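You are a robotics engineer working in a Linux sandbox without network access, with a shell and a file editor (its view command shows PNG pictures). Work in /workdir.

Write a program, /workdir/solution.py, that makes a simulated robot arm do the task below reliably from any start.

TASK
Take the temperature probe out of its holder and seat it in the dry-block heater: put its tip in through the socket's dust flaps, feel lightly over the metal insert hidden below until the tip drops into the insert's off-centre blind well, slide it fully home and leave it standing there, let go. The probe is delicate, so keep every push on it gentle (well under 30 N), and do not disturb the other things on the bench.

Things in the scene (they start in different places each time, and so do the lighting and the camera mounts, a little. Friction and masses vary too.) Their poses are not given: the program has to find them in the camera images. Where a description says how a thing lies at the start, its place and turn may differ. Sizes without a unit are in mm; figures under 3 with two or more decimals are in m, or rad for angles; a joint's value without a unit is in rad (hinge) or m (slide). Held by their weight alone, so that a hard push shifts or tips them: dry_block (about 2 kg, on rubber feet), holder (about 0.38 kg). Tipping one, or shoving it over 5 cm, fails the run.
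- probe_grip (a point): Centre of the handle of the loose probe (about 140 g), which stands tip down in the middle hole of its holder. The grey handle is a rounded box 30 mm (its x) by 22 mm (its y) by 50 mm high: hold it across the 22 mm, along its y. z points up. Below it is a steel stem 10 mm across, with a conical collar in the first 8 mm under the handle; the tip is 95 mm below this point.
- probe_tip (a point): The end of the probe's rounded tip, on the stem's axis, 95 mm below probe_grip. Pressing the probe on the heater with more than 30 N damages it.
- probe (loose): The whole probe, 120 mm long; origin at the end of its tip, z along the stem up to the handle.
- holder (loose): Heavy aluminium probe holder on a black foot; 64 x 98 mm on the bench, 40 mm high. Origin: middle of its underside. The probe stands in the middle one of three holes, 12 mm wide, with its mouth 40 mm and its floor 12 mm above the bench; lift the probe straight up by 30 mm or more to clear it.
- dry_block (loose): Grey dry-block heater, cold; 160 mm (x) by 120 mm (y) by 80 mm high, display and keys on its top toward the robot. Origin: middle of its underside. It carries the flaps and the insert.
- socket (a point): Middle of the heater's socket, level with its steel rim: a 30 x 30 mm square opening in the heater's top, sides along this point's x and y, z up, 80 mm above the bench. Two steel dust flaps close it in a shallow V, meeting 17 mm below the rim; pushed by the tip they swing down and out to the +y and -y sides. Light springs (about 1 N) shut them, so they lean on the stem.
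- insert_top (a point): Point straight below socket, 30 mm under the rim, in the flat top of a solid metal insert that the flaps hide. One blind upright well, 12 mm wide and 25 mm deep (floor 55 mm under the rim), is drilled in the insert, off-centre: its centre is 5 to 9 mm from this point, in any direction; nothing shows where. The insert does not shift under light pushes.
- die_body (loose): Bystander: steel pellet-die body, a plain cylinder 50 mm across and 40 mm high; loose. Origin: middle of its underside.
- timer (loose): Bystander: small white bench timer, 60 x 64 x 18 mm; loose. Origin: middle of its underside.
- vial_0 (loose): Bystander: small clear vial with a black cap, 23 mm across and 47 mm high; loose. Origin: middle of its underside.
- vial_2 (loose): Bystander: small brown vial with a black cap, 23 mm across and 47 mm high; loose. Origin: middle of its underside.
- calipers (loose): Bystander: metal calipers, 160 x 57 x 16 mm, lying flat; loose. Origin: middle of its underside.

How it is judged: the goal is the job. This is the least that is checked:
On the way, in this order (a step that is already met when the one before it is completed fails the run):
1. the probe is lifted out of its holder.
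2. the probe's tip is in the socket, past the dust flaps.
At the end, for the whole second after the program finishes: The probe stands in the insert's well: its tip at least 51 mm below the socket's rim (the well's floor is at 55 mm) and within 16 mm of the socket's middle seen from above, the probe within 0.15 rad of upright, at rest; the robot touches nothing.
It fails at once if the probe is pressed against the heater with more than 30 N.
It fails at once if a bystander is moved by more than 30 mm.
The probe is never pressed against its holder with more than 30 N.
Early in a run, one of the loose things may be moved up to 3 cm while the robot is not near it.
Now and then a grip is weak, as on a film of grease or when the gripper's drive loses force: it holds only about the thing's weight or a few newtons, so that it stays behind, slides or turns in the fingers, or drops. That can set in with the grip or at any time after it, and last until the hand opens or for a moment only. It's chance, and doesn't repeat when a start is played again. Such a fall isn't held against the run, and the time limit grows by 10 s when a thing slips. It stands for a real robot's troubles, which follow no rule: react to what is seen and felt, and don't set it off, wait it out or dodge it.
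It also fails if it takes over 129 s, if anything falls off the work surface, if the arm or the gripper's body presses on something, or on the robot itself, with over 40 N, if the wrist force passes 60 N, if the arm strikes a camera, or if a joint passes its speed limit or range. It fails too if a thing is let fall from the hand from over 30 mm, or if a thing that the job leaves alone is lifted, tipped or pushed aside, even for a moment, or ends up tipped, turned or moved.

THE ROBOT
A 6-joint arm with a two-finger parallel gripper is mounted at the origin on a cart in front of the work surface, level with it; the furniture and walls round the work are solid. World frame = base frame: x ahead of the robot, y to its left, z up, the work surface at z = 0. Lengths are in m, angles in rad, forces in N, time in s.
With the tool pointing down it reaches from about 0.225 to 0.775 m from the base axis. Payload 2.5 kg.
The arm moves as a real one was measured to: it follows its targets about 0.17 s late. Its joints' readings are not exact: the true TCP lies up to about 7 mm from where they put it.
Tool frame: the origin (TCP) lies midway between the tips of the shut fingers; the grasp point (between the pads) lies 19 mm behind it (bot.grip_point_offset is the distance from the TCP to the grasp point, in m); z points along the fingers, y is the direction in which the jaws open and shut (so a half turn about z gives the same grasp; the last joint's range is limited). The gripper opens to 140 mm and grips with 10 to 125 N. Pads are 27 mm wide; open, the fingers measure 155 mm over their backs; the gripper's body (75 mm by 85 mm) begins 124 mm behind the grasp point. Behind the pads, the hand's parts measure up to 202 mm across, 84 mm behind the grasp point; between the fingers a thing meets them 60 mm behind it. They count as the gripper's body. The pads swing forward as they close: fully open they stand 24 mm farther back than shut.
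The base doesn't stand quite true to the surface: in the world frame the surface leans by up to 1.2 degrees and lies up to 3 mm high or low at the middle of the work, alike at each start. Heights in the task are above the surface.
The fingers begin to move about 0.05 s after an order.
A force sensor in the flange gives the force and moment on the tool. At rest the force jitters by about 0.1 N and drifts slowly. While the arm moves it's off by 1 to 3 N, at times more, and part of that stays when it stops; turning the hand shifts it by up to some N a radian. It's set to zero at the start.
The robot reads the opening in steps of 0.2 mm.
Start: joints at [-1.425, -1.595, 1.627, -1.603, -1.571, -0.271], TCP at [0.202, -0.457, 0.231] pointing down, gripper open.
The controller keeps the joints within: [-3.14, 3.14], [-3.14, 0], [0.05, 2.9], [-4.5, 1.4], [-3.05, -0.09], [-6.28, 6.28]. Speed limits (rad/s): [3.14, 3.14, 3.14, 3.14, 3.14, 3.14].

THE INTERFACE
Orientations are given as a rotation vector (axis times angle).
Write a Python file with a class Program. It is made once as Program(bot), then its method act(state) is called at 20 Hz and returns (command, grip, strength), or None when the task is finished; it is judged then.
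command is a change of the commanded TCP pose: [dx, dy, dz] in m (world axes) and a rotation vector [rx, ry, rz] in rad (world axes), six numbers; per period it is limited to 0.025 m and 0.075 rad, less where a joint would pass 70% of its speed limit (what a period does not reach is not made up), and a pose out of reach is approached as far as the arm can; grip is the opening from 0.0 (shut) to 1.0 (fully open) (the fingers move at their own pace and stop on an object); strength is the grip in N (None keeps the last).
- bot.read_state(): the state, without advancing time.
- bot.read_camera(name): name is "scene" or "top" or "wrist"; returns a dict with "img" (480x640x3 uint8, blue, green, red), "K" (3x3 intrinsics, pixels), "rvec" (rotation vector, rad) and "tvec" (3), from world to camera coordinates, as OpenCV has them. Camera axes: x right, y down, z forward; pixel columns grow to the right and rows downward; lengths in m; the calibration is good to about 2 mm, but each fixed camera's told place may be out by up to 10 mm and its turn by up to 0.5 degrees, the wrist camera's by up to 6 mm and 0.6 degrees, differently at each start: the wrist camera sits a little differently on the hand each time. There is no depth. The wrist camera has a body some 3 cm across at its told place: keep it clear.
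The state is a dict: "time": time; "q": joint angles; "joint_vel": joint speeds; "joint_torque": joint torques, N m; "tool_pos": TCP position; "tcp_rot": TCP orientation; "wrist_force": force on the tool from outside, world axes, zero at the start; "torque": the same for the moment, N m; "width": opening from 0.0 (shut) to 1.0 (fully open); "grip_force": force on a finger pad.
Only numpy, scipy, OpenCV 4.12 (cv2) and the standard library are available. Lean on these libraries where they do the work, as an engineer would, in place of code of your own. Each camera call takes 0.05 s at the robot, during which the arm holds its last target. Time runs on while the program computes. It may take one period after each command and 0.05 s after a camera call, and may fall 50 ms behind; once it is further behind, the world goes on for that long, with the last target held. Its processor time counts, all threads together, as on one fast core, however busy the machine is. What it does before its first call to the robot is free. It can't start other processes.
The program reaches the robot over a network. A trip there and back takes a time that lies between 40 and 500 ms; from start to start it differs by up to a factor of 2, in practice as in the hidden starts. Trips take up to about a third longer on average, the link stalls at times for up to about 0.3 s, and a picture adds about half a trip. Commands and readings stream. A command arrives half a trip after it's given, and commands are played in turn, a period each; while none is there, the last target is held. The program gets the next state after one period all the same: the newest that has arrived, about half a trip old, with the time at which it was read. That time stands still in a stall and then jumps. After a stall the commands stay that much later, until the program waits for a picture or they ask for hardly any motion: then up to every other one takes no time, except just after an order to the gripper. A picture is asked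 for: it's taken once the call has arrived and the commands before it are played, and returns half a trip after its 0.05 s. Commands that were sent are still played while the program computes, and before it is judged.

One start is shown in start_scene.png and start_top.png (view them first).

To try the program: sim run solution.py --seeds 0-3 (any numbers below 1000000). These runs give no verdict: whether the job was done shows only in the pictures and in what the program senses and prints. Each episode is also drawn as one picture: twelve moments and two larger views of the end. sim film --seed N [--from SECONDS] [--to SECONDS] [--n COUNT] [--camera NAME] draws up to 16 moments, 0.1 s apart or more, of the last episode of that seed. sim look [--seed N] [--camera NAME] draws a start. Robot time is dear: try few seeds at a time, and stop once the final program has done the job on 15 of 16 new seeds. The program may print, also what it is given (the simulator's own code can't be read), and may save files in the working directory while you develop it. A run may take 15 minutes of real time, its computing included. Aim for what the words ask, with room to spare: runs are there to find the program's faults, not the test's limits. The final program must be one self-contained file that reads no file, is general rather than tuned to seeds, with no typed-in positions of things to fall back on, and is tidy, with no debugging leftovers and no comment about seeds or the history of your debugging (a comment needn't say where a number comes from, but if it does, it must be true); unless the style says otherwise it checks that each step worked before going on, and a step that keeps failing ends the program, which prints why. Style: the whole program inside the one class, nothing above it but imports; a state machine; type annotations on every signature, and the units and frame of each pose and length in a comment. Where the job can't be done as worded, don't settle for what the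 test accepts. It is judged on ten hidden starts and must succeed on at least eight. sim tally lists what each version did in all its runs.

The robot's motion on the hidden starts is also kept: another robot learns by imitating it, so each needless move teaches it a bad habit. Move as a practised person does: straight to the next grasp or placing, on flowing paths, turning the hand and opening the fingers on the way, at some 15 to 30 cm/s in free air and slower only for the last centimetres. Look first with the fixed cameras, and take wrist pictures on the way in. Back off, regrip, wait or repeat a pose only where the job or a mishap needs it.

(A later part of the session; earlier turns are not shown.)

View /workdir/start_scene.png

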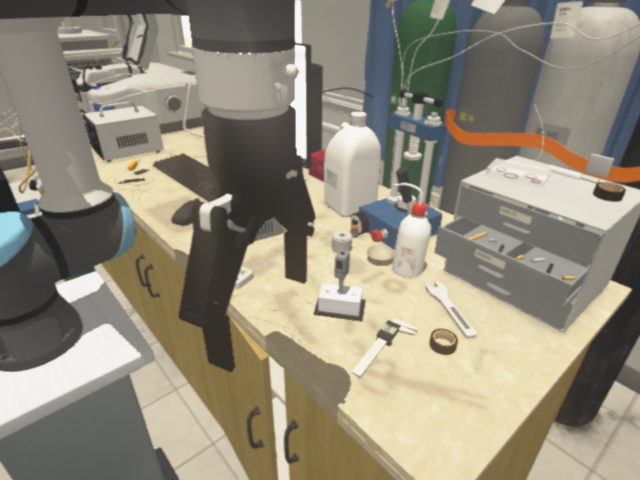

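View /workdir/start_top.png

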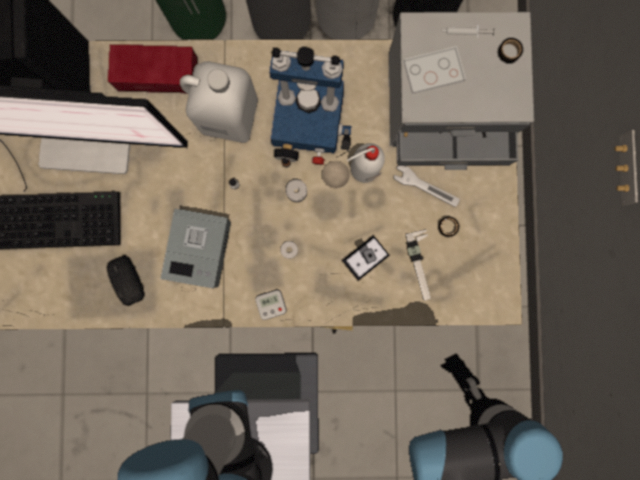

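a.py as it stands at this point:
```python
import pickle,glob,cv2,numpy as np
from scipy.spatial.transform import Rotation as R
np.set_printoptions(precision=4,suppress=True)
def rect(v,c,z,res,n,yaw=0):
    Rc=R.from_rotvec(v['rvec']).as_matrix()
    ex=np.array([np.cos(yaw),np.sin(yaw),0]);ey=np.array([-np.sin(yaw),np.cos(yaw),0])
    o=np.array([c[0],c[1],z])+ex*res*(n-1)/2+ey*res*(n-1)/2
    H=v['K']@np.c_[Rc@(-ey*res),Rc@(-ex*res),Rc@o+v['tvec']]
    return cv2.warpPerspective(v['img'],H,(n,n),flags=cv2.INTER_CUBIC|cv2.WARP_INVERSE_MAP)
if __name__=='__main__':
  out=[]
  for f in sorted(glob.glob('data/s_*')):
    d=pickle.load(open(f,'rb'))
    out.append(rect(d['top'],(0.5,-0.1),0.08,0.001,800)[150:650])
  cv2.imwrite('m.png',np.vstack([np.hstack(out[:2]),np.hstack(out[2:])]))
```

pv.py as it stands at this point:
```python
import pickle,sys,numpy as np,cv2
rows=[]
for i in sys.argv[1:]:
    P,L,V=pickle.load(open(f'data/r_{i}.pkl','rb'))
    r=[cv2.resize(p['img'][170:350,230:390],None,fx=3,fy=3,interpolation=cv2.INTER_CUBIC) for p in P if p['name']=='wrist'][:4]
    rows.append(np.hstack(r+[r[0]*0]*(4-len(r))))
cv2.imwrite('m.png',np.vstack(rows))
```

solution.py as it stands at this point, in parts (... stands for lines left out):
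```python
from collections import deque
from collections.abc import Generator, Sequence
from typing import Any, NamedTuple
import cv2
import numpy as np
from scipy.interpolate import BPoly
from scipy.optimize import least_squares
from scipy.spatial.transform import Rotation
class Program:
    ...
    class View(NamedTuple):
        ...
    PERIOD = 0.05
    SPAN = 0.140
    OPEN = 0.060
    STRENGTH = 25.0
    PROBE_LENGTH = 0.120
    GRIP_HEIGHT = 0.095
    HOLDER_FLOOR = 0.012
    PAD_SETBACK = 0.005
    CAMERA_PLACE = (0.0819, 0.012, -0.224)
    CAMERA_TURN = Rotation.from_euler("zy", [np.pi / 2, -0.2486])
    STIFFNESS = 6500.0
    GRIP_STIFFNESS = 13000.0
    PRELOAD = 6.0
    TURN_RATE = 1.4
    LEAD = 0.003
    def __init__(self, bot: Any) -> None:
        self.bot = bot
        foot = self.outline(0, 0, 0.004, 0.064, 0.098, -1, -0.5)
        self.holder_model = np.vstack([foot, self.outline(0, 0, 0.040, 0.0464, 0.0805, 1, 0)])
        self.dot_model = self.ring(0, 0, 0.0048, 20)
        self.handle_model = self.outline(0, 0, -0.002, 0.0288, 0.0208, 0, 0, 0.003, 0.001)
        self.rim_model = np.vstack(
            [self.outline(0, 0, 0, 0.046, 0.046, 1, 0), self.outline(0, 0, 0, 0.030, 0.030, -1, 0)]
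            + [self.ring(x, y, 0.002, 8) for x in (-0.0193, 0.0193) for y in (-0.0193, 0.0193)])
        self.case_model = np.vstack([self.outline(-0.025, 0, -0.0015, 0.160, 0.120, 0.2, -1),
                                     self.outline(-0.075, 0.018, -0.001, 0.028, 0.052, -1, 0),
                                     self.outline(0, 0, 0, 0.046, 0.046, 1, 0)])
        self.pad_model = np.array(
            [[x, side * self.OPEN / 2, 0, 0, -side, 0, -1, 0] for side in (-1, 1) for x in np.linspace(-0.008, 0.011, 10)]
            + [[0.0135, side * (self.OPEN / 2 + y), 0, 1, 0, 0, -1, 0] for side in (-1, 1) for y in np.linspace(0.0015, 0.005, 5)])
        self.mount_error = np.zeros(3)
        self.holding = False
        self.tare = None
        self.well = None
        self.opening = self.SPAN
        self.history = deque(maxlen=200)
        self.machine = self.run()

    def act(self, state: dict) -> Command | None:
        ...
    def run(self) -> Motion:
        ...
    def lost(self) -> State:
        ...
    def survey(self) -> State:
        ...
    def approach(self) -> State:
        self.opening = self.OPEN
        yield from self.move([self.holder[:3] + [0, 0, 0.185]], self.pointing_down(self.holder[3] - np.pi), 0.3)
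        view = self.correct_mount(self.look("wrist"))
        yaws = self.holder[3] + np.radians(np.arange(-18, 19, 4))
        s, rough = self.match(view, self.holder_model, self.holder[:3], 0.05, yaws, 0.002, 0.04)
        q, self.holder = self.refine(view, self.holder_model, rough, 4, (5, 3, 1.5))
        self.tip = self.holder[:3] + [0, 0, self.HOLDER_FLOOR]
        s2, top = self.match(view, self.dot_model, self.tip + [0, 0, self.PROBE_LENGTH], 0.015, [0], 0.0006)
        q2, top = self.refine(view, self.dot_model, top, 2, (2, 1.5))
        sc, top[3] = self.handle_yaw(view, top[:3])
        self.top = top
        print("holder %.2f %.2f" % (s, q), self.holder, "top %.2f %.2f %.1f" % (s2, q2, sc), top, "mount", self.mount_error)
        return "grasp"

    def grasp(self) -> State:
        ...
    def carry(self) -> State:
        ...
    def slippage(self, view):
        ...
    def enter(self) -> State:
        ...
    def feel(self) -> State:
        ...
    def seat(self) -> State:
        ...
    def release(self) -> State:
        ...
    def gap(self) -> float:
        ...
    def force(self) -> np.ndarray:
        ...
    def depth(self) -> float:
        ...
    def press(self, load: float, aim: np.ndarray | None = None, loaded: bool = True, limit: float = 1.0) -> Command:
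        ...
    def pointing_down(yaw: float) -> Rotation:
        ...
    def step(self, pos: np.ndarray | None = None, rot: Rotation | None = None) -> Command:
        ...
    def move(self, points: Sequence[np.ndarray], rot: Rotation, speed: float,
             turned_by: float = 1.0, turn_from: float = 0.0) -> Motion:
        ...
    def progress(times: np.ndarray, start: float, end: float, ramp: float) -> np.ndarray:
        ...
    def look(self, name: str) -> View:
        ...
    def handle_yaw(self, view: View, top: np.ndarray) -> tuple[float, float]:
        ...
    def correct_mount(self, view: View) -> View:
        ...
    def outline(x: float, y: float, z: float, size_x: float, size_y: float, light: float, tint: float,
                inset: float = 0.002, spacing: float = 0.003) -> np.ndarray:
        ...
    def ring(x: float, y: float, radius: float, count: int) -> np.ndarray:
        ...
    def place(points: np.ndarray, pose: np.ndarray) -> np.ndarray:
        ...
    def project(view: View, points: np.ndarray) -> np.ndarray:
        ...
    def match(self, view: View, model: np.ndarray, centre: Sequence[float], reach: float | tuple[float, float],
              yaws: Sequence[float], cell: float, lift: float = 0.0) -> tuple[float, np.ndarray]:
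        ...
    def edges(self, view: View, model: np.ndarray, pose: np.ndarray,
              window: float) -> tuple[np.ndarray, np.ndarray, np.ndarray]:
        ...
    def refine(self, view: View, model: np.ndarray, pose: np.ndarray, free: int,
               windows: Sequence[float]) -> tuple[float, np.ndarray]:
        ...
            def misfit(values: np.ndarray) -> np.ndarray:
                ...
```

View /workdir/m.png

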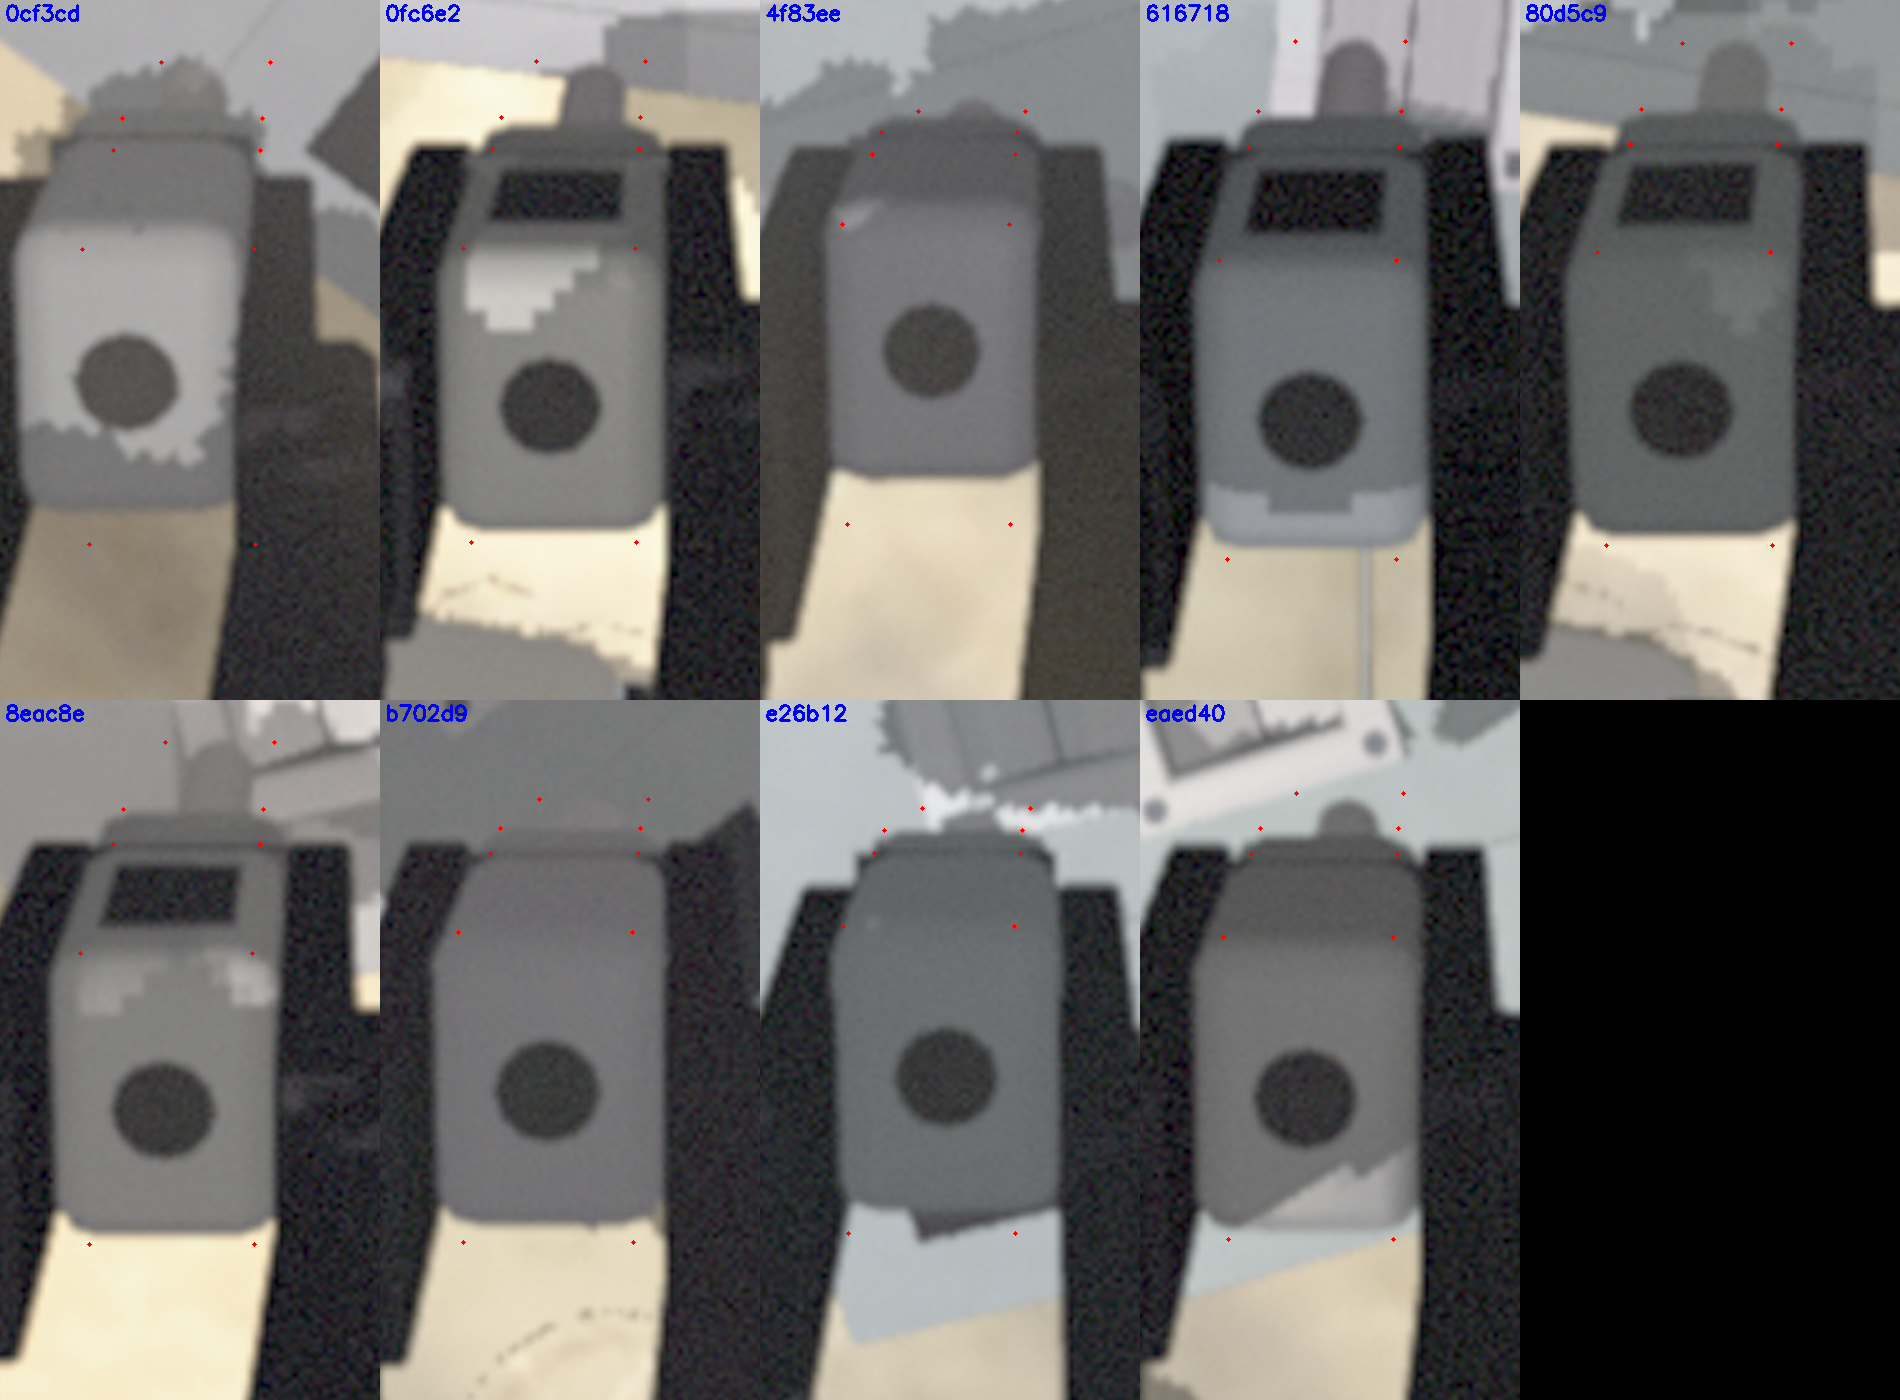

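```bash
cd /workdir; cp solution.py old1.py; cat > solution.py <<'E'
from collections import Counter, deque
from collections.abc import Generator, Sequence
from typing import Any, NamedTuple

import cv2
import numpy as np
from scipy.interpolate import BPoly
from scipy.optimize import least_squares
from scipy.spatial.transform import Rotation


class Program:
    """Moves the temperature probe from its holder into the heater's hidden well.

    State machine (each state is a generator that yields commands and returns the next state's name):
        survey -> approach -> grasp -> carry -> sight -> enter -> touch -> feel -> seat -> release
    After a mishap: inspect and regrip (slipped or stuck in the socket), lost (the hand is empty).

    Units are m, rad, N and s. Frames are the world (z up) and the tool (z along the fingers, y across
    the jaws, the wrist camera on the +x side); world is meant unless a comment says tool.
    A pose is [x, y, z (m), yaw about z, pitch about y (rad)]. A depth is in m below the socket's rim.
    An edge model has one row per edge point, in the thing's own frame:
    [point (3, m), outward direction (3), how much lighter the inside is, how much yellower].
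    """

    Command = tuple[np.ndarray, float, float]
    Motion = Generator[Command, None, None]
    State = Generator[Command, None, str]

    class View(NamedTuple):
        """A picture with its calibration."""
        image: np.ndarray
        matrix: np.ndarray  # takes a direction from the eye to homogeneous pixels
        eye: np.ndarray  # m, world
        tcp: np.ndarray  # m, world, when the picture was taken (wrist camera only)
        hand: Rotation  # tool to world, when the picture was taken (wrist camera only)

    # Robot
    PERIOD = 0.05  # s
    SPAN = 0.140  # m between the pads, fully open
    OPEN = 0.060  # m between the pads, round the handle
    PAD_SETBACK = 0.005  # m that the pad tips stand behind the TCP at that opening
    STRENGTH = 25.0  # N of grip
    TURN_RATE = 1.4  # rad/s
    CAMERA_PLACE = (0.0819, 0.012, -0.224)  # m, tool: the wrist camera's told place
    CAMERA_TURN = Rotation.from_euler("zy", [np.pi / 2, -0.2486])  # wrist camera to tool
    HEADING = np.pi  # rad, yaw of the tool's x: the camera rides on the robot's side, clear of the shelved gear

    # Things
    PROBE_LENGTH = 0.120  # m
    GRIP_HEIGHT = 0.095  # m from the tip to the handle's centre
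    HOLDER_FLOOR = 0.012  # m above the bench
    HOLDER_PIVOT = 0.016  # m from the tip to where a leaning stem crosses its hole's axis
    RIM_HEIGHT = 0.080  # m above the bench
    INSERT_DEPTH = 0.030  # m below the rim
    WELL_LENGTH = 0.025  # m

    # Feeling
    STIFFNESS = 6500.0  # N per m that the command goes past a contact
    GRIP_STIFFNESS = 13000.0  # N per m of give that the joints' readings don't show
    LOAD = 6.0  # N on the tip while it feels
    FEEL_SPEED = 0.007  # m/s
    LAP_RADII = (0.007, 0.0085, 0.005)  # m from the socket's middle

    MAX_TRIES = 6  # of any one state

    def __init__(self, bot: Any) -> None:
        self.bot = bot

        # Origin: middle of the holder's underside. Its black foot and its bright top.
        self.holder_model = np.vstack([self.outline(0, 0, 0.004, 0.064, 0.098, -1, -0.5),
                                       self.outline(0, 0, 0.040, 0.0464, 0.0805, 1, 0)])
        # Origin: the socket. The heater's top, display and rim; then the rim, opening and screws.
        rim = self.outline(0, 0, 0, 0.046, 0.046, 1, 0)
        self.heater_model = np.vstack([self.outline(-0.025, 0, -0.0015, 0.160, 0.120, 0.2, -1),
                                       self.outline(-0.075, 0.018, -0.001, 0.028, 0.052, -1, 0), rim])
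        screws = [self.ring(x, y, 0.002, 8) for x in (-0.0193, 0.0193) for y in (-0.0193, 0.0193)]
        self.rim_model = np.vstack([rim, self.outline(0, 0, 0, 0.030, 0.030, -1, 0), *screws])
        # Origin: the black dot on top of the handle. The dot and the top's outline.
        self.dot_model = self.ring(0, 0, 0.0048, 20)
        self.handle_model = self.outline(0, 0, -0.002, 0.0288, 0.0208, 0, 0, 0.003, 0.001)
        # Same origin, axes as the tool's: the display on the side of the handle that faces the camera.
        display = self.outline(0.018, 0, 0.015, 0.020, 0.013, -1, 0, 0.002, 0.0015)
        self.display_model = display[:, [2, 1, 0, 5, 4, 3, 6, 7]]
        # Origin: midway between the tips of the open pads. Their inner and front edges.
        self.pad_model = np.array(
            [[x, s * self.OPEN / 2, 0, 0, -s, 0, -1, 0] for s in (-1, 1) for x in np.linspace(-0.008, 0.011, 10)]
            + [[0.0135, s * (self.OPEN / 2 + y), 0, 1, 0, 0, -1, 0]
               for s in (-1, 1) for y in np.linspace(0.0015, 0.005, 5)])

        self.pos = np.zeros(3)  # m, world: commanded TCP
        self.rot = Rotation.identity()  # tool to world, commanded
        self.opening = self.SPAN  # m, commanded
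        self.readings: deque[dict] = deque(maxlen=2)
        self.mount_error = np.zeros(3)  # m, tool: the wrist camera's true place less its told one

        self.holder = np.zeros(5)  # pose, world
        self.handle = np.zeros(5)  # pose of the dot on the handle, world
        self.socket = np.zeros(5)  # pose, world
        self.holding = False
        self.tip_in_hand = np.zeros(3)  # m, tool
        self.pitch_in_hand = 0.0  # rad about the tool's y

        self.tare: np.ndarray | None = None  # N, world: the wrist's reading with the probe hanging free
        self.insert_depth = self.INSERT_DEPTH  # m below the rim, as last felt
        self.aim = np.zeros(2)  # m, world x and y: where the TCP is to go down
        self.laps = 0
        self.name = "survey"
        self.machine = self.run()

    def act(self, state: dict) -> Command | None:
        if not self.readings:
            self.pos = np.array(state["tool_pos"])
            self.rot = Rotation.from_rotvec(state["tcp_rot"])
        self.readings.append(state)
        return next(self.machine, None)

    def run(self) -> Motion:
        """Steps through the states, and breaks off the current one if the fingers shut on nothing."""
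        tries: Counter[str] = Counter()
        while self.name != "stop":
            tries[self.name] += 1
            if tries[self.name] > self.MAX_TRIES:
                self.give_up(f"the step '{self.name}' keeps failing")
                return
            steps = getattr(self, self.name)()
            try:
                while not (self.holding and self.gap < 0.017):
                    yield next(steps)
                self.name = "lost"
            except StopIteration as end:
                self.name = end.value

    @staticmethod
    def give_up(reason: str) -> str:
        print(f"Giving up: {reason}.")
        return "stop"

    # ------------------------------------------------------------------ states

    def survey(self) -> State:
        """Finds the holder and the heater, roughly, with the top camera."""
        view = self.look("top")
        yaws = np.radians(np.arange(-90, 90, 6))
        middle, reach = (0.5, -0.08), (0.2, 0.42)  # m, world x and y: the bench within the arm's reach
        holder_score, self.holder = self.match(view, self.holder_model, (*middle, 0), reach, yaws, 0.0035, 0.025)
        heater_score, self.socket = self.match(view, self.heater_model, (*middle, self.RIM_HEIGHT), reach, yaws, 0.005)
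        if min(holder_score, heater_score) > 0.4:
            return "approach"
        print("The top camera doesn't show both the holder and the heater.")
        yield from self.hold(0.25)
        return "survey"

    def approach(self) -> State:
        """Goes over the holder and measures it and the probe's handle with the wrist camera."""
        self.opening = self.OPEN
        over = self.holder[:3] + [0, 0, 0.185]  # m, world: the fingertips 5 cm above the handle
        yield from self.move([over], self.pointing_down(self.holder[3] - self.HEADING), 0.3)
        view = self.correct_mount(self.look("wrist"))
        holder = self.locate(view, self.holder_model, self.holder, 0.002, 0.040)
        if holder is None:
            print("The wrist camera doesn't show the holder.")
            return "approach"
        shifted = np.linalg.norm((holder - self.holder)[:2]) > 0.01
        self.holder = holder
        handle = self.find_dot(view, holder[:3] + [0, 0, self.HOLDER_FLOOR + self.PROBE_LENGTH], 0.016)
        if handle is None:
            return "approach" if shifted else self.give_up("the probe doesn't stand in its holder")
        handle[3] = self.handle_yaw(view, handle)
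        self.handle = handle
        return "grasp"

    def grasp(self) -> State:
        """Comes down along the leaning probe and takes its handle."""
        pivot = self.holder[:3] + [0, 0, self.HOLDER_FLOOR + self.HOLDER_PIVOT]  # m, world
        axis = (self.handle[:3] - pivot) / np.linalg.norm(self.handle[:3] - pivot)
        rot = Rotation.align_vectors(axis, [0, 0, 1])[0] * self.pointing_down(self.handle[3] - self.HEADING)
        self.tip_in_hand = np.array([0, 0, self.GRIP_HEIGHT - self.bot.grip_point_offset])
        self.pitch_in_hand = 0.0
        goal = pivot + (self.tip_in_hand[2] - self.HOLDER_PIVOT) * axis  # m, world
        yield from self.move([goal + 0.075 * axis, goal + 0.055 * axis, goal], rot, 0.2, (0, 0.5))
        if (yield from self.close()):
            return "carry"
        print("No firm grip on the handle.")
        self.opening = self.OPEN
        yield from self.hold(0.3)
        yield from self.move([goal + 0.07 * axis], rot, 0.2)
        return "approach"

    def carry(self) -> State:
        """Draws the probe out of its hole and swings it to just short of the socket, upright."""
        rot = self.upright()
        tip = self.socket[:3] + [0, 0, 0.040] - rot.apply([0.020, 0, 0])  # m, world: leaves the socket in view
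        goal = tip - rot.apply(self.tip_in_hand)
        up = self.rot.apply([0, 0, -1])
        out = self.pos + up * (goal[2] - self.pos[2])
        yield from self.move([out - 0.03 * up, out, out + 0.02 * up, goal + [0, 0, 0.01], goal], rot, 0.28, (0.25, 1))
        return "sight"

    def sight(self) -> State:
        """Measures the socket, and how the probe now sits in the hand, in one wrist picture."""
        view = self.look("wrist")
        heater = self.locate(view, self.heater_model, self.socket, 0.0025)
        if heater is None or self.update_hold(view) is None:
            print("The wrist camera doesn't show both the socket and the probe.")
            yield from self.hold(0.5)
            return "sight"
        share, socket = self.refine(view, self.rim_model, heater, [0, 1], (2, 1.5))
        self.socket = socket if share > 0.4 else heater
        return "enter"

    def enter(self) -> State:
        """Puts the tip in through the flaps, at the socket's middle."""
        rot = self.upright()
        over = self.socket[:3] - rot.apply(self.tip_in_hand)  # m, world: the TCP with the tip at the rim
        yield from self.move([over + [0, 0, 0.025], over + [0, 0, 0.01], over - [0, 0, 0.021]], rot, 0.12, (0, 0.5))
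        return "touch"

    def touch(self) -> State:
        """Zeroes the force on the way down, then lets the tip meet the insert."""
        self.tare, self.aim = None, self.pos[:2].copy()
        free, deadline = [], self.time + 10
        while self.time < deadline and (self.depth < 0.0215 or len(free) < 5):
            yield self.press(self.LOAD, 0.002, 0.0235)
            if self.depth > 0.012:
                free.append(self.readings[-1]["wrist_force"])
        if not free:
            return self.give_up("the tip doesn't go into the socket")
        self.tare = np.median(free, axis=0)
        while self.time < deadline:
            yield self.press(self.LOAD, 0.0023)
            if self.depth > self.INSERT_DEPTH + 0.003:
                self.insert_depth = self.INSERT_DEPTH
                return "seat"
            if self.force[2] > 0.6 * self.LOAD:
                return "feel"
        return "inspect"

    def feel(self) -> State:
        """Slides the lightly loaded tip once round the socket's middle, until it dips into the well."""
        for _ in range(5):
            yield self.press(self.LOAD, 0.0023)
        self.insert_depth = level = self.depth
        path = self.lap(self.LAP_RADII[self.laps % len(self.LAP_RADII)])
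        for i, point in enumerate(path):
            height = self.height_for(level + self.LOAD / self.STIFFNESS)
            yield self.step(np.r_[point, np.clip(height, self.pos[2] - 0.0002, self.pos[2] + 0.0004)])
            if self.depth > level + 0.00045 and self.force[2] < self.LOAD / 2:
                # The reading is late: aim a little past the place on the path where it was taken.
                first = max(i - 30, 0)
                felt = first + np.linalg.norm(path[first:i + 1] - self.readings[-1]["tool_pos"][:2], axis=1).argmin()
                self.aim, self.insert_depth = path[min(felt + 7, len(path) - 1)].copy(), level
                return "seat"
            if abs(level - self.insert_depth) > 0.0025 or np.linalg.norm(self.force[:2]) > 7 or self.grip_is_weak:
                break
            level += (self.depth - level) * self.PERIOD / (1.5 if self.force[2] < 1.5 * self.LOAD else 0.3)
        return "inspect"

    def seat(self) -> State:
        """Slides the probe down to the well's floor, giving way to the well's sides."""
        floor = self.insert_depth + self.WELL_LENGTH  # m below the rim
        deepest, since, dragged = self.depth, self.time, 0.0
        while self.time < since + 3 and dragged < 0.006:
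            side = self.force[:2]
            self.aim += side * max(1 - 0.5 / np.linalg.norm(side), 0) * 0.0004 * self.PERIOD
            yield self.press(1.3 * self.LOAD, 0.0033, floor + 0.0012)
            if self.depth > floor - 0.003 and self.force[2] > 4:
                return "release"
            if self.depth > deepest + 0.0004:
                # Going down against a steady force means that the fingers are sliding over the handle.
                dragged += (self.depth - deepest) * self.touching
                deepest, since = self.depth, self.time
        return "inspect"

    def release(self) -> State:
        """Lets go, lifts the hand clear and checks that the probe stands at the seated height."""
        self.holding, self.opening = False, self.OPEN
        yield self.step(np.r_[self.pos[:2], self.height_for(self.depth)])
        yield from self.hold(0.2)
        yield from self.move([self.pos + [0, 0, 0.085]], self.rot, 0.2)
        seated = self.socket[:3] + [0, 0, self.PROBE_LENGTH - self.INSERT_DEPTH - self.WELL_LENGTH]  # m, world
        view = self.look("wrist")
        dot = self.find_dot(view, seated, 0.028)
        if dot is None or self.refine(view, self.dot_model, dot, [0, 1, 2], (2, 1.5))[1][2] > seated[2] + 0.012:
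            return self.give_up("the probe isn't seen standing in the well after letting go")
        print("The probe stands in the well.")
        return "stop"

    def inspect(self) -> State:
        """The tip didn't get home: looks whether the probe has moved in the fingers."""
        yield self.step(np.r_[self.pos[:2], max(self.height_for(self.depth), self.pos[2])])
        yield from self.hold(0.2)
        slipped = self.update_hold(self.look("wrist"))
        yield self.step()
        if slipped is None:
            return "inspect"
        if self.depth > self.INSERT_DEPTH + self.WELL_LENGTH - 0.008 and self.touching_or_slipped(slipped):
            return "release"
        if slipped or self.grip_is_weak:
            print("The probe slipped in the fingers.")
            return "regrip"
        print("The well wasn't found on this lap.")
        self.laps += 1
        yield from self.back_off()
        return "touch"

    def regrip(self) -> State:
        """Stands the probe upright on its tip, takes a fresh grip on it and measures that grip."""
        rot = self.upright()
        yield from self.move([self.tip - rot.apply(self.tip_in_hand)], rot, 0.05)
        yield from self.hold(0.2)
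        self.opening = 0.030
        yield from self.hold(0.1)
        if not (yield from self.close()):
            return "regrip"
        if self.update_hold(self.look("wrist")) is None:
            return "inspect"
        yield from self.back_off()
        return "touch"

    def lost(self) -> State:
        """The hand is empty: goes back to see whether the probe stayed in its holder."""
        print("The probe slipped out of the hand.")
        self.holding, self.opening = False, self.OPEN
        yield from self.move([np.r_[self.pos[:2], max(self.pos[2], self.holder[2] + 0.185)]], self.rot, 0.3)
        return "approach"

    # ----------------------------------------------------------------- sensing

    @property
    def time(self) -> float:
        return self.readings[-1]["time"]

    @property
    def gap(self) -> float:
        """m between the pads."""
        return self.readings[-1]["width"] * self.SPAN

    @property
    def grip_is_weak(self) -> bool:
        return self.readings[-1]["grip_force"] < 0.6 * self.STRENGTH

    @property
    def force(self) -> np.ndarray:
        """N, world, on the probe; zero until the sensor has been tared."""
        if self.tare is None:
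            return np.zeros(3)
        return np.mean([reading["wrist_force"] for reading in self.readings], axis=0) - self.tare

    @property
    def touching(self) -> bool:
        return self.force[2] > 2.0

    def touching_or_slipped(self, slipped: bool) -> bool:
        return True

    @property
    def tip(self) -> np.ndarray:
        """m, world: where the commanded pose puts the probe's tip."""
        return self.pos + self.rot.apply(self.tip_in_hand)

    @property
    def depth(self) -> float:
        """m below the rim: the tip, by the latest reading."""
        tip = self.readings[-1]["tool_pos"][2] + self.rot.apply(self.tip_in_hand)[2]
        return self.socket[2] - tip - max(self.force[2], 0) / self.GRIP_STIFFNESS

    def height_for(self, depth: float) -> float:
        """m, world z of the TCP that puts the tip at `depth` m below the rim."""
        return self.socket[2] - depth - self.rot.apply(self.tip_in_hand)[2]

    # ------------------------------------------------------------------ motion

    @staticmethod
    def pointing_down(yaw: float) -> Rotation:
        """Tool to world, with the tool's x at `yaw` rad from the world's."""
        return Rotation.from_euler("xz", [np.pi, yaw])

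    def upright(self) -> Rotation:
        """Tool to world, such that the held probe hangs upright."""
        return self.pointing_down(self.HEADING) * Rotation.from_rotvec([0, -self.pitch_in_hand, 0])

    def step(self, pos: np.ndarray | None = None, rot: Rotation | None = None) -> Command:
        """The command that takes the TCP to `pos` (m, world) and `rot`; what isn't given stays."""
        pos = self.pos if pos is None else pos
        rot = self.rot if rot is None else rot
        change = np.r_[pos - self.pos, (rot * self.rot.inv()).as_rotvec()]
        self.pos, self.rot = pos, rot
        return change, self.opening / self.SPAN, self.STRENGTH

    def hold(self, seconds: float) -> Motion:
        for _ in range(round(seconds / self.PERIOD)):
            yield self.step()

    def move(self, points: Sequence[np.ndarray], rot: Rotation, speed: float,
             turning: tuple[float, float] = (0, 1)) -> Motion:
        """Follows the Bezier curve with these control points (m, world) at up to `speed` m/s.

        The hand turns to `rot` during the `turning` part of the move's time.
        """
        curve = BPoly(np.array([self.pos, *points])[:, None], [0, 1])
        grid = np.linspace(0, 1, 100)
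        length = np.r_[0, np.cumsum(np.linalg.norm(np.diff(curve(grid), axis=0), axis=1))]
        first, turn = self.rot, (rot * self.rot.inv()).as_rotvec()
        duration = max(length[-1] / speed + 0.5,
                       (np.linalg.norm(turn) / self.TURN_RATE + 0.3) / (turning[1] - turning[0]))
        times = np.arange(self.PERIOD / 2, duration, self.PERIOD)
        along = self.progress(times, 0, duration, 0.5)
        turned = self.progress(times, turning[0] * duration, turning[1] * duration, 0.3)
        for u, share in zip(np.interp(along * length[-1], length, grid), turned):
            yield self.step(curve(u), Rotation.from_rotvec(turn * share) * first)

    @staticmethod
    def progress(times: np.ndarray, start: float, end: float, ramp: float) -> np.ndarray:
        """The share of a move done at each time (s), its pace rising and falling smoothly in `ramp` s."""
        pace = np.sin(np.pi / 2 * np.clip(np.minimum(times - start, end - times) / ramp, 0, 1)) ** 2
        return np.cumsum(pace) / pace.sum()

    def close(self) -> Generator[Command, None, bool]:
        """Shuts the fingers and tells whether they hold the handle firmly, across its thickness."""
        self.opening = 0.0
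        if self.holding:
            yield from self.hold(1.0)
        for _ in range(round(2.0 / self.PERIOD)):
            yield self.step()
            if 0.019 < self.gap < 0.024 and not self.grip_is_weak:
                self.holding = True
                return True
        return False

    def press(self, load: float, lead: float, limit: float = np.inf) -> Command:
        """One step down at `self.aim`, settling at `load` N on whatever the tip meets.

        The readings are late, so the command never gets more than `lead` m ahead of them: that bounds
        the push at lead * STIFFNESS. Nor does it go past the depth `limit` (m below the rim).
        """
        depth = min(self.depth + (load / self.STIFFNESS if self.touching else lead), limit)
        gap = self.height_for(depth) - self.pos[2]
        down = 0.4 * gap if self.touching else 0.2 * min(gap, 0)
        side = np.clip((self.aim - self.pos[:2]) / 2, -0.0004, 0.0004)
        return self.step(self.pos + np.r_[side, down])

    def lap(self, radius: float) -> np.ndarray:
        """m, world x and y of the TCP, one row a period: a spiral out to `radius` m, then once round."""
        angles = np.linspace(0, 2.8 * np.pi, 300)
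        radii = radius * np.minimum(angles / (0.4 * np.pi), 1)
        circle = np.c_[np.cos(angles + self.socket[3]), np.sin(angles + self.socket[3])]
        path = self.socket[:2] - self.rot.apply(self.tip_in_hand)[:2] + radii[:, None] * circle
        length = np.r_[0, np.cumsum(np.linalg.norm(np.diff(path, axis=0), axis=1))]
        steps = np.arange(0, length[-1], self.FEEL_SPEED * self.PERIOD)
        return np.column_stack([np.interp(steps, length, column) for column in path.T])

    def back_off(self) -> Motion:
        """Lifts the tip off the insert and brings it to the socket's middle, upright."""
        rot = self.upright()
        lifted = np.r_[self.pos[:2], self.height_for(0.018)]  # m, world
        middle = self.socket[:3] - [0, 0, 0.018] - rot.apply(self.tip_in_hand)  # m, world
        yield from self.move([lifted], self.rot, 0.05)
        yield from self.move([middle], rot, 0.05)
        yield from self.hold(0.7)

    # ------------------------------------------------------------------ vision

    def look(self, name: str) -> View:
        shot = self.bot.read_camera(name)
        camera = Rotation.from_rotvec(shot["rvec"]).inv()
        eye = -camera.apply(shot["tvec"])
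        hand = camera * self.CAMERA_TURN.inv()
        tcp = eye - hand.apply(self.CAMERA_PLACE)
        if name == "wrist":
            eye += hand.apply(self.mount_error)
        return self.View(shot["img"], shot["K"] @ camera.inv().as_matrix(), eye, tcp, hand)

    def correct_mount(self, view: View) -> View:
        """Shifts the wrist camera's place so that the open pads appear where they are."""
        ahead = view.hand.apply([1, 0, 0])
        expected = view.tcp + [0, 0, self.PAD_SETBACK]  # m, world
        _, pads = self.match(view, self.pad_model, expected, 0.01, [np.arctan2(ahead[1], ahead[0])], 0.0007)
        share, pads = self.refine(view, self.pad_model, pads, [0, 1, 2], (4, 2, 1.5))
        error = expected - pads[:3]
        if share < 0.7 or np.linalg.norm(error) > 0.011:
            return view
        self.mount_error = self.mount_error + view.hand.inv().apply(error)
        return view._replace(eye=view.eye + error)

    def locate(self, view: View, model: np.ndarray, guess: np.ndarray, cell: float,
               lift: float = 0.0) -> np.ndarray | None:
        """The pose (world) of a thing that stands within 55 mm of the pose `guess`, if it is seen."""
        yaws = guess[3] + np.radians(np.arange(-20, 21, 4))
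        _, pose = self.match(view, model, guess[:3], 0.055, yaws, cell, lift)
        share, pose = self.refine(view, model, pose, [0, 1, 2, 3], (6, 4, 2.5, 1.5))
        return pose if share > 0.35 and abs(pose[2] - guess[2]) < 0.018 else None

    def find_dot(self, view: View, guess: np.ndarray, reach: float) -> np.ndarray | None:
        """The pose of the handle's dot, level with `guess` and within `reach` of it (m, the view's frame)."""
        score, pose = self.match(view, self.dot_model, guess, reach, [0], 0.0006)
        return self.refine(view, self.dot_model, pose, [0, 1], (2, 1.5))[1] if score > 0.75 else None

    def handle_yaw(self, view: View, dot: np.ndarray) -> float:
        """rad, world: the turn at which the handle's outline best fits round the pose `dot`."""
        yaws = np.radians(np.arange(-90, 90, 3))
        return max(yaws, key=lambda yaw: self.support(view, self.handle_model, np.r_[dot[:3], yaw, 0]))

    def update_hold(self, view: View) -> bool | None:
        """Measures the probe in the hand. Tells whether it has slipped, or None if it isn't seen."""
        view = view._replace(matrix=view.matrix @ view.hand.as_matrix(),
                             eye=view.hand.inv().apply(view.eye - view.tcp))  # now in the tool frame
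        stem = np.array([0, 0, self.PROBE_LENGTH])  # m, from the dot to the tip
        expected = self.place(-stem, np.r_[self.tip_in_hand, 0, self.pitch_in_hand])  # m, tool
        dots = [self.find_dot(view, expected + [0, 0, slide], 0.018) for slide in (0, 0.025, -0.015)]
        fits = [self.refine(view, self.dot_model, dot, [0, 1, 2], (3, 2, 1.5)) for dot in dots if dot is not None]
        if not fits:
            return None
        pose = max(fits, key=lambda fit: fit[0])[1]
        pose[4] = max(np.radians(np.arange(-24, 25, 2)),
                      key=lambda pitch: self.support(view, self.display_model, np.r_[pose[:4], pitch]))
        if self.support(view, self.display_model, pose) > 0.4:
            _, pose = self.refine(view, np.vstack([self.dot_model, self.display_model]), pose, [0, 1, 2, 4], (2, 1.5))
        else:
            pose[4] = self.pitch_in_hand
        tip = self.place(stem, pose)  # m, tool
        self.dbg = (pose, tip - self.tip_in_hand, self.support(view, self.display_model, pose), view)
        slipped = np.linalg.norm(tip - self.tip_in_hand) > 0.0035
        if slipped:
            self.tip_in_hand, self.pitch_in_hand = tip, pose[4]
        return bool(slipped)

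    @staticmethod
    def outline(x: float, y: float, z: float, size_x: float, size_y: float, light: float, tint: float,
                inset: float = 0.002, spacing: float = 0.003) -> np.ndarray:
        """Edge model of a level rectangle centred at x, y, z, its corners left out (m, the thing's frame)."""
        rows = []
        for nx, ny in ((1, 0), (-1, 0), (0, 1), (0, -1)):
            half = (size_y if nx else size_x) / 2 - inset
            for s in np.linspace(-half, half, int(2 * half / spacing) + 1):
                rows.append([x + nx * size_x / 2 + s * ny, y + ny * size_y / 2 + s * nx, z, nx, ny, 0, light, tint])
        return np.array(rows)

    @staticmethod
    def ring(x: float, y: float, radius: float, count: int) -> np.ndarray:
        """Edge model of a dark level disc centred at x, y (m, the thing's frame)."""
        angles = np.linspace(0, 2 * np.pi, count, endpoint=False)
        return np.array([[x + radius * c, y + radius * s, 0, c, s, 0, -1, 0]
                         for c, s in zip(np.cos(angles), np.sin(angles))])

    @staticmethod
    def place(points: np.ndarray, pose: np.ndarray) -> np.ndarray:
        """Points (m) from a thing's own frame to the frame that its pose is given in."""
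        return Rotation.from_euler("ZY", pose[3:]).apply(points) + pose[:3]

    @staticmethod
    def project(view: View, points: np.ndarray) -> np.ndarray:
        """Pixels of points (m, the view's frame)."""
        rays = (points - view.eye) @ view.matrix.T
        return rays[:, :2] / rays[:, 2:]

    def match(self, view: View, model: np.ndarray, centre: Sequence[float], reach: float | tuple[float, float],
              yaws: Sequence[float], cell: float, lift: float = 0.0) -> tuple[float, np.ndarray]:
        """The best score (up to 1) and pose of a level model within `reach` of `centre` (m, the view's frame).

        The picture is redrawn with pixels of `cell` m on the plane `lift` m above the centre. Only the
        directions of its slopes in lightness and yellowness are compared, so that shadows matter little.
        """
        centre = np.asarray(centre, float)
        radius = int(1.1 * np.hypot(*model[:, :2].T).max() / cell) + 4
        half = np.round(np.multiply(reach, (1, 1)) / cell).astype(int) + radius
        corner = np.r_[centre[:2] - half * cell, centre[2] + lift]
        homography = view.matrix @ np.c_[[cell, 0, 0], [0, cell, 0], corner - view.eye]
        flat = cv2.warpPerspective(view.image, homography, tuple(2 * half + 1),
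                                   flags=cv2.INTER_LINEAR | cv2.WARP_INVERSE_MAP, borderMode=cv2.BORDER_REPLICATE)
        log = np.log(cv2.GaussianBlur(flat.astype(np.float32), (0, 0), 0.8) + 12)
        slopes = []
        for plane, soft in ((log.mean(2), 0.05), (log[..., 2] - log[..., 0], 0.025)):
            gx, gy = cv2.Sobel(plane, -1, 1, 0, scale=1 / 8), cv2.Sobel(plane, -1, 0, 1, scale=1 / 8)
            size = np.sqrt(gx * gx + gy * gy + soft * soft)
            slopes += [gx / size, gy / size]
        field = cv2.merge(slopes)
        found = []
        for yaw in yaws:
            rays = self.place(model[:, :3], np.r_[centre, yaw, 0]) - view.eye
            points = view.eye + rays * (corner[2] - view.eye[2]) / rays[:, 2:]
            outward = self.place(model[:, 3:6], np.r_[0, 0, 0, yaw, 0])[:, :2]
            cells = np.clip(np.round((points - centre)[:, :2] / cell).astype(int) + radius, 0, 2 * radius)
            template = np.zeros((2 * radius + 1, 2 * radius + 1, 4), np.float32)
            np.add.at(template, (cells[:, 1], cells[:, 0]), -np.c_[outward * model[:, 6:7], outward * model[:, 7:]])
            _, score, _, at = cv2.minMaxLoc(cv2.matchTemplate(field, template, cv2.TM_CCORR))
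            found.append((score / np.abs(model[:, 6:]).sum(),
                          np.r_[corner[:2] + np.add(at, radius) * cell, centre[2], yaw, 0]))
        return max(found, key=lambda item: item[0])

    def edges(self, view: View, model: np.ndarray, pose: np.ndarray,
              window: float) -> tuple[np.ndarray, np.ndarray, np.ndarray]:
        """The strongest edge within `window` pixels of each model point: its pixel, direction and contrast."""
        pixels = self.project(view, self.place(model[:, :3], pose))
        outward = self.project(view, self.place(model[:, :3] + 0.001 * model[:, 3:6], pose)) - pixels
        outward /= np.linalg.norm(outward, axis=1, keepdims=True)
        offsets = np.arange(-window - 0.75, window + 0.76, 0.125)
        lines = (pixels[:, None] + offsets[:, None] * outward[:, None]).astype(np.float32)
        profile = cv2.remap(view.image, lines, None, cv2.INTER_CUBIC, borderMode=cv2.BORDER_REPLICATE).astype(float)
        jump = profile[:, :-12] - profile[:, 12:]
        if model[:, 6:].any():
            contrast = (np.maximum(jump.mean(2) * model[:, 6:7], 0)
                        + np.maximum((jump[..., 2] - jump[..., 0]) * model[:, 7:], 0))
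        else:
            contrast = np.abs(jump).mean(2)
        best = contrast.argmax(1)
        inside = (best > 0) & (best < contrast.shape[1] - 1)
        return pixels + offsets[best + 6, None] * outward, outward, contrast.max(1) * inside

    def support(self, view: View, model: np.ndarray, pose: np.ndarray) -> float:
        """How well the picture's edges lie on the model at this pose, from 0 to 1."""
        targets, _, contrast = self.edges(view, model, pose, 2.5)
        miss = np.linalg.norm(targets - self.project(view, self.place(model[:, :3], pose)), axis=1)
        return np.mean(np.minimum(contrast / 10, 1) / (1 + miss ** 2))

    def refine(self, view: View, model: np.ndarray, pose: np.ndarray, free: list[int],
               windows: Sequence[float]) -> tuple[float, np.ndarray]:
        """Fits the `free` entries of a pose to the edges; returns the share of points that fit, and the pose."""
        pose, share = pose.copy(), 0.0
        for window in windows:
            targets, outward, contrast = self.edges(view, model, pose, window)
            seen = contrast > 5
            if seen.sum() < 8:
                return 0.0, pose

            def misfit(values: np.ndarray) -> np.ndarray:
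                trial = pose.copy()
                trial[free] = values
                pixels = self.project(view, self.place(model[:, :3], trial))
                return np.sum((pixels - targets) * outward, axis=1)[seen]

            fit = least_squares(misfit, pose[free], loss="cauchy", f_scale=0.5, x_scale="jac", max_nfev=15)
            pose[free] = fit.x
            share = np.sum(np.abs(fit.fun) < 0.7) / len(model)
        return share, pose
E
cat > t7.py <<'E'
import pickle,numpy as np,cv2,glob,sys,time
from solution import Program as P
np.set_printoptions(precision=4,suppress=True)
class B:
    def read_camera(s,n): return s.v
b=B();p=P(b)
for i in ('0fc6e2','616718','80d5c9','8eac8e','b702d9','4f83ee'):
    L,_,V=pickle.load(open(f'data/r_{i}.pkl','rb'))
    b.v=L[2];p.mount_error=V['mount_error'];v=p.look('wrist');p.tip_in_hand=np.array([0,0,.0762]);p.pitch_in_hand=0
    t=time.process_time();r=p.update_hold(v);print(i,r,*p.dbg[:3],time.process_time()-t)
    tv=p.dbg[3];d=p.find_dot(tv,np.array([0,0,-.0438]),.01)
    # display edges on the plane x = dot.x+15mm
    out=[]
    for n in ((0,0,1),(0,0,-1),(0,1,0),(0,-1,0)):
        m=p.display_model[(p.display_model[:,3:6]==n).all(1)]
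        tg,_,c=p.edges(tv,m,d,5);ray=np.c_[tg,np.ones(len(tg))]@np.linalg.inv(tv.matrix).T
        X=tv.eye+ray*(d[0]+.015-tv.eye[0])/ray[:,:1]-d[:3];out.append(np.median(X@np.abs(n)))
    print('   ',np.array(out),d)
E
python3 t7.py
```

```text
0fc6e2 False [-0.0003 -0.0001 -0.0437  0.     -0.0144] [-0.0021 -0.0001  0.    ] 0.7787967811566334 0.04940241700000003
    [ 0.0267  0.0055  0.0065 -0.0062] [-0.0003 -0.0001 -0.0438  0.      0.    ]
616718 False [ 0.0003  0.0002 -0.0448  0.     -0.0097] [-0.0009  0.0002 -0.001 ] 0.9194964593105343 0.04502617200000003
    [ 0.0279  0.0092  0.0064 -0.0065] [-0.0003  0.0001 -0.0438  0.      0.    ]
80d5c9 False [ 0.0012 -0.0003 -0.0451  0.     -0.0139] [-0.0004 -0.0003 -0.0013] 0.8860901496865382 0.04730845500000003
    [ 0.0279  0.0096  0.0063 -0.0066] [ 0.0005 -0.0003 -0.0438  0.      0.    ]
8eac8e False [ 0.0012 -0.0002 -0.0451  0.     -0.0124] [-0.0002 -0.0002 -0.0013] 0.8908474578371068 0.04649508299999994
    [ 0.0274  0.0092  0.0065 -0.0064] [ 0.0006 -0.0003 -0.0438  0.      0.    ]
b702d9 True [ 0.0037  0.0004 -0.046   0.      0.    ] [ 0.0037  0.0004 -0.0022] 0.09511317033159206 0.04342687199999995
    [ 0.0334  0.0042  0.0055 -0.0052] [ 0.0027  0.0002 -0.0438  0.      0.    ]
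4f83ee True [ 0.0044  0.0004 -0.041   0.      0.    ] [0.0044 0.0004 0.0028] 0.1509604725446238 0.03750209299999985
    [ 0.0298  0.001   0.0074 -0.0075] [ 0.0055  0.0006 -0.0438  0.      0.    ]
```

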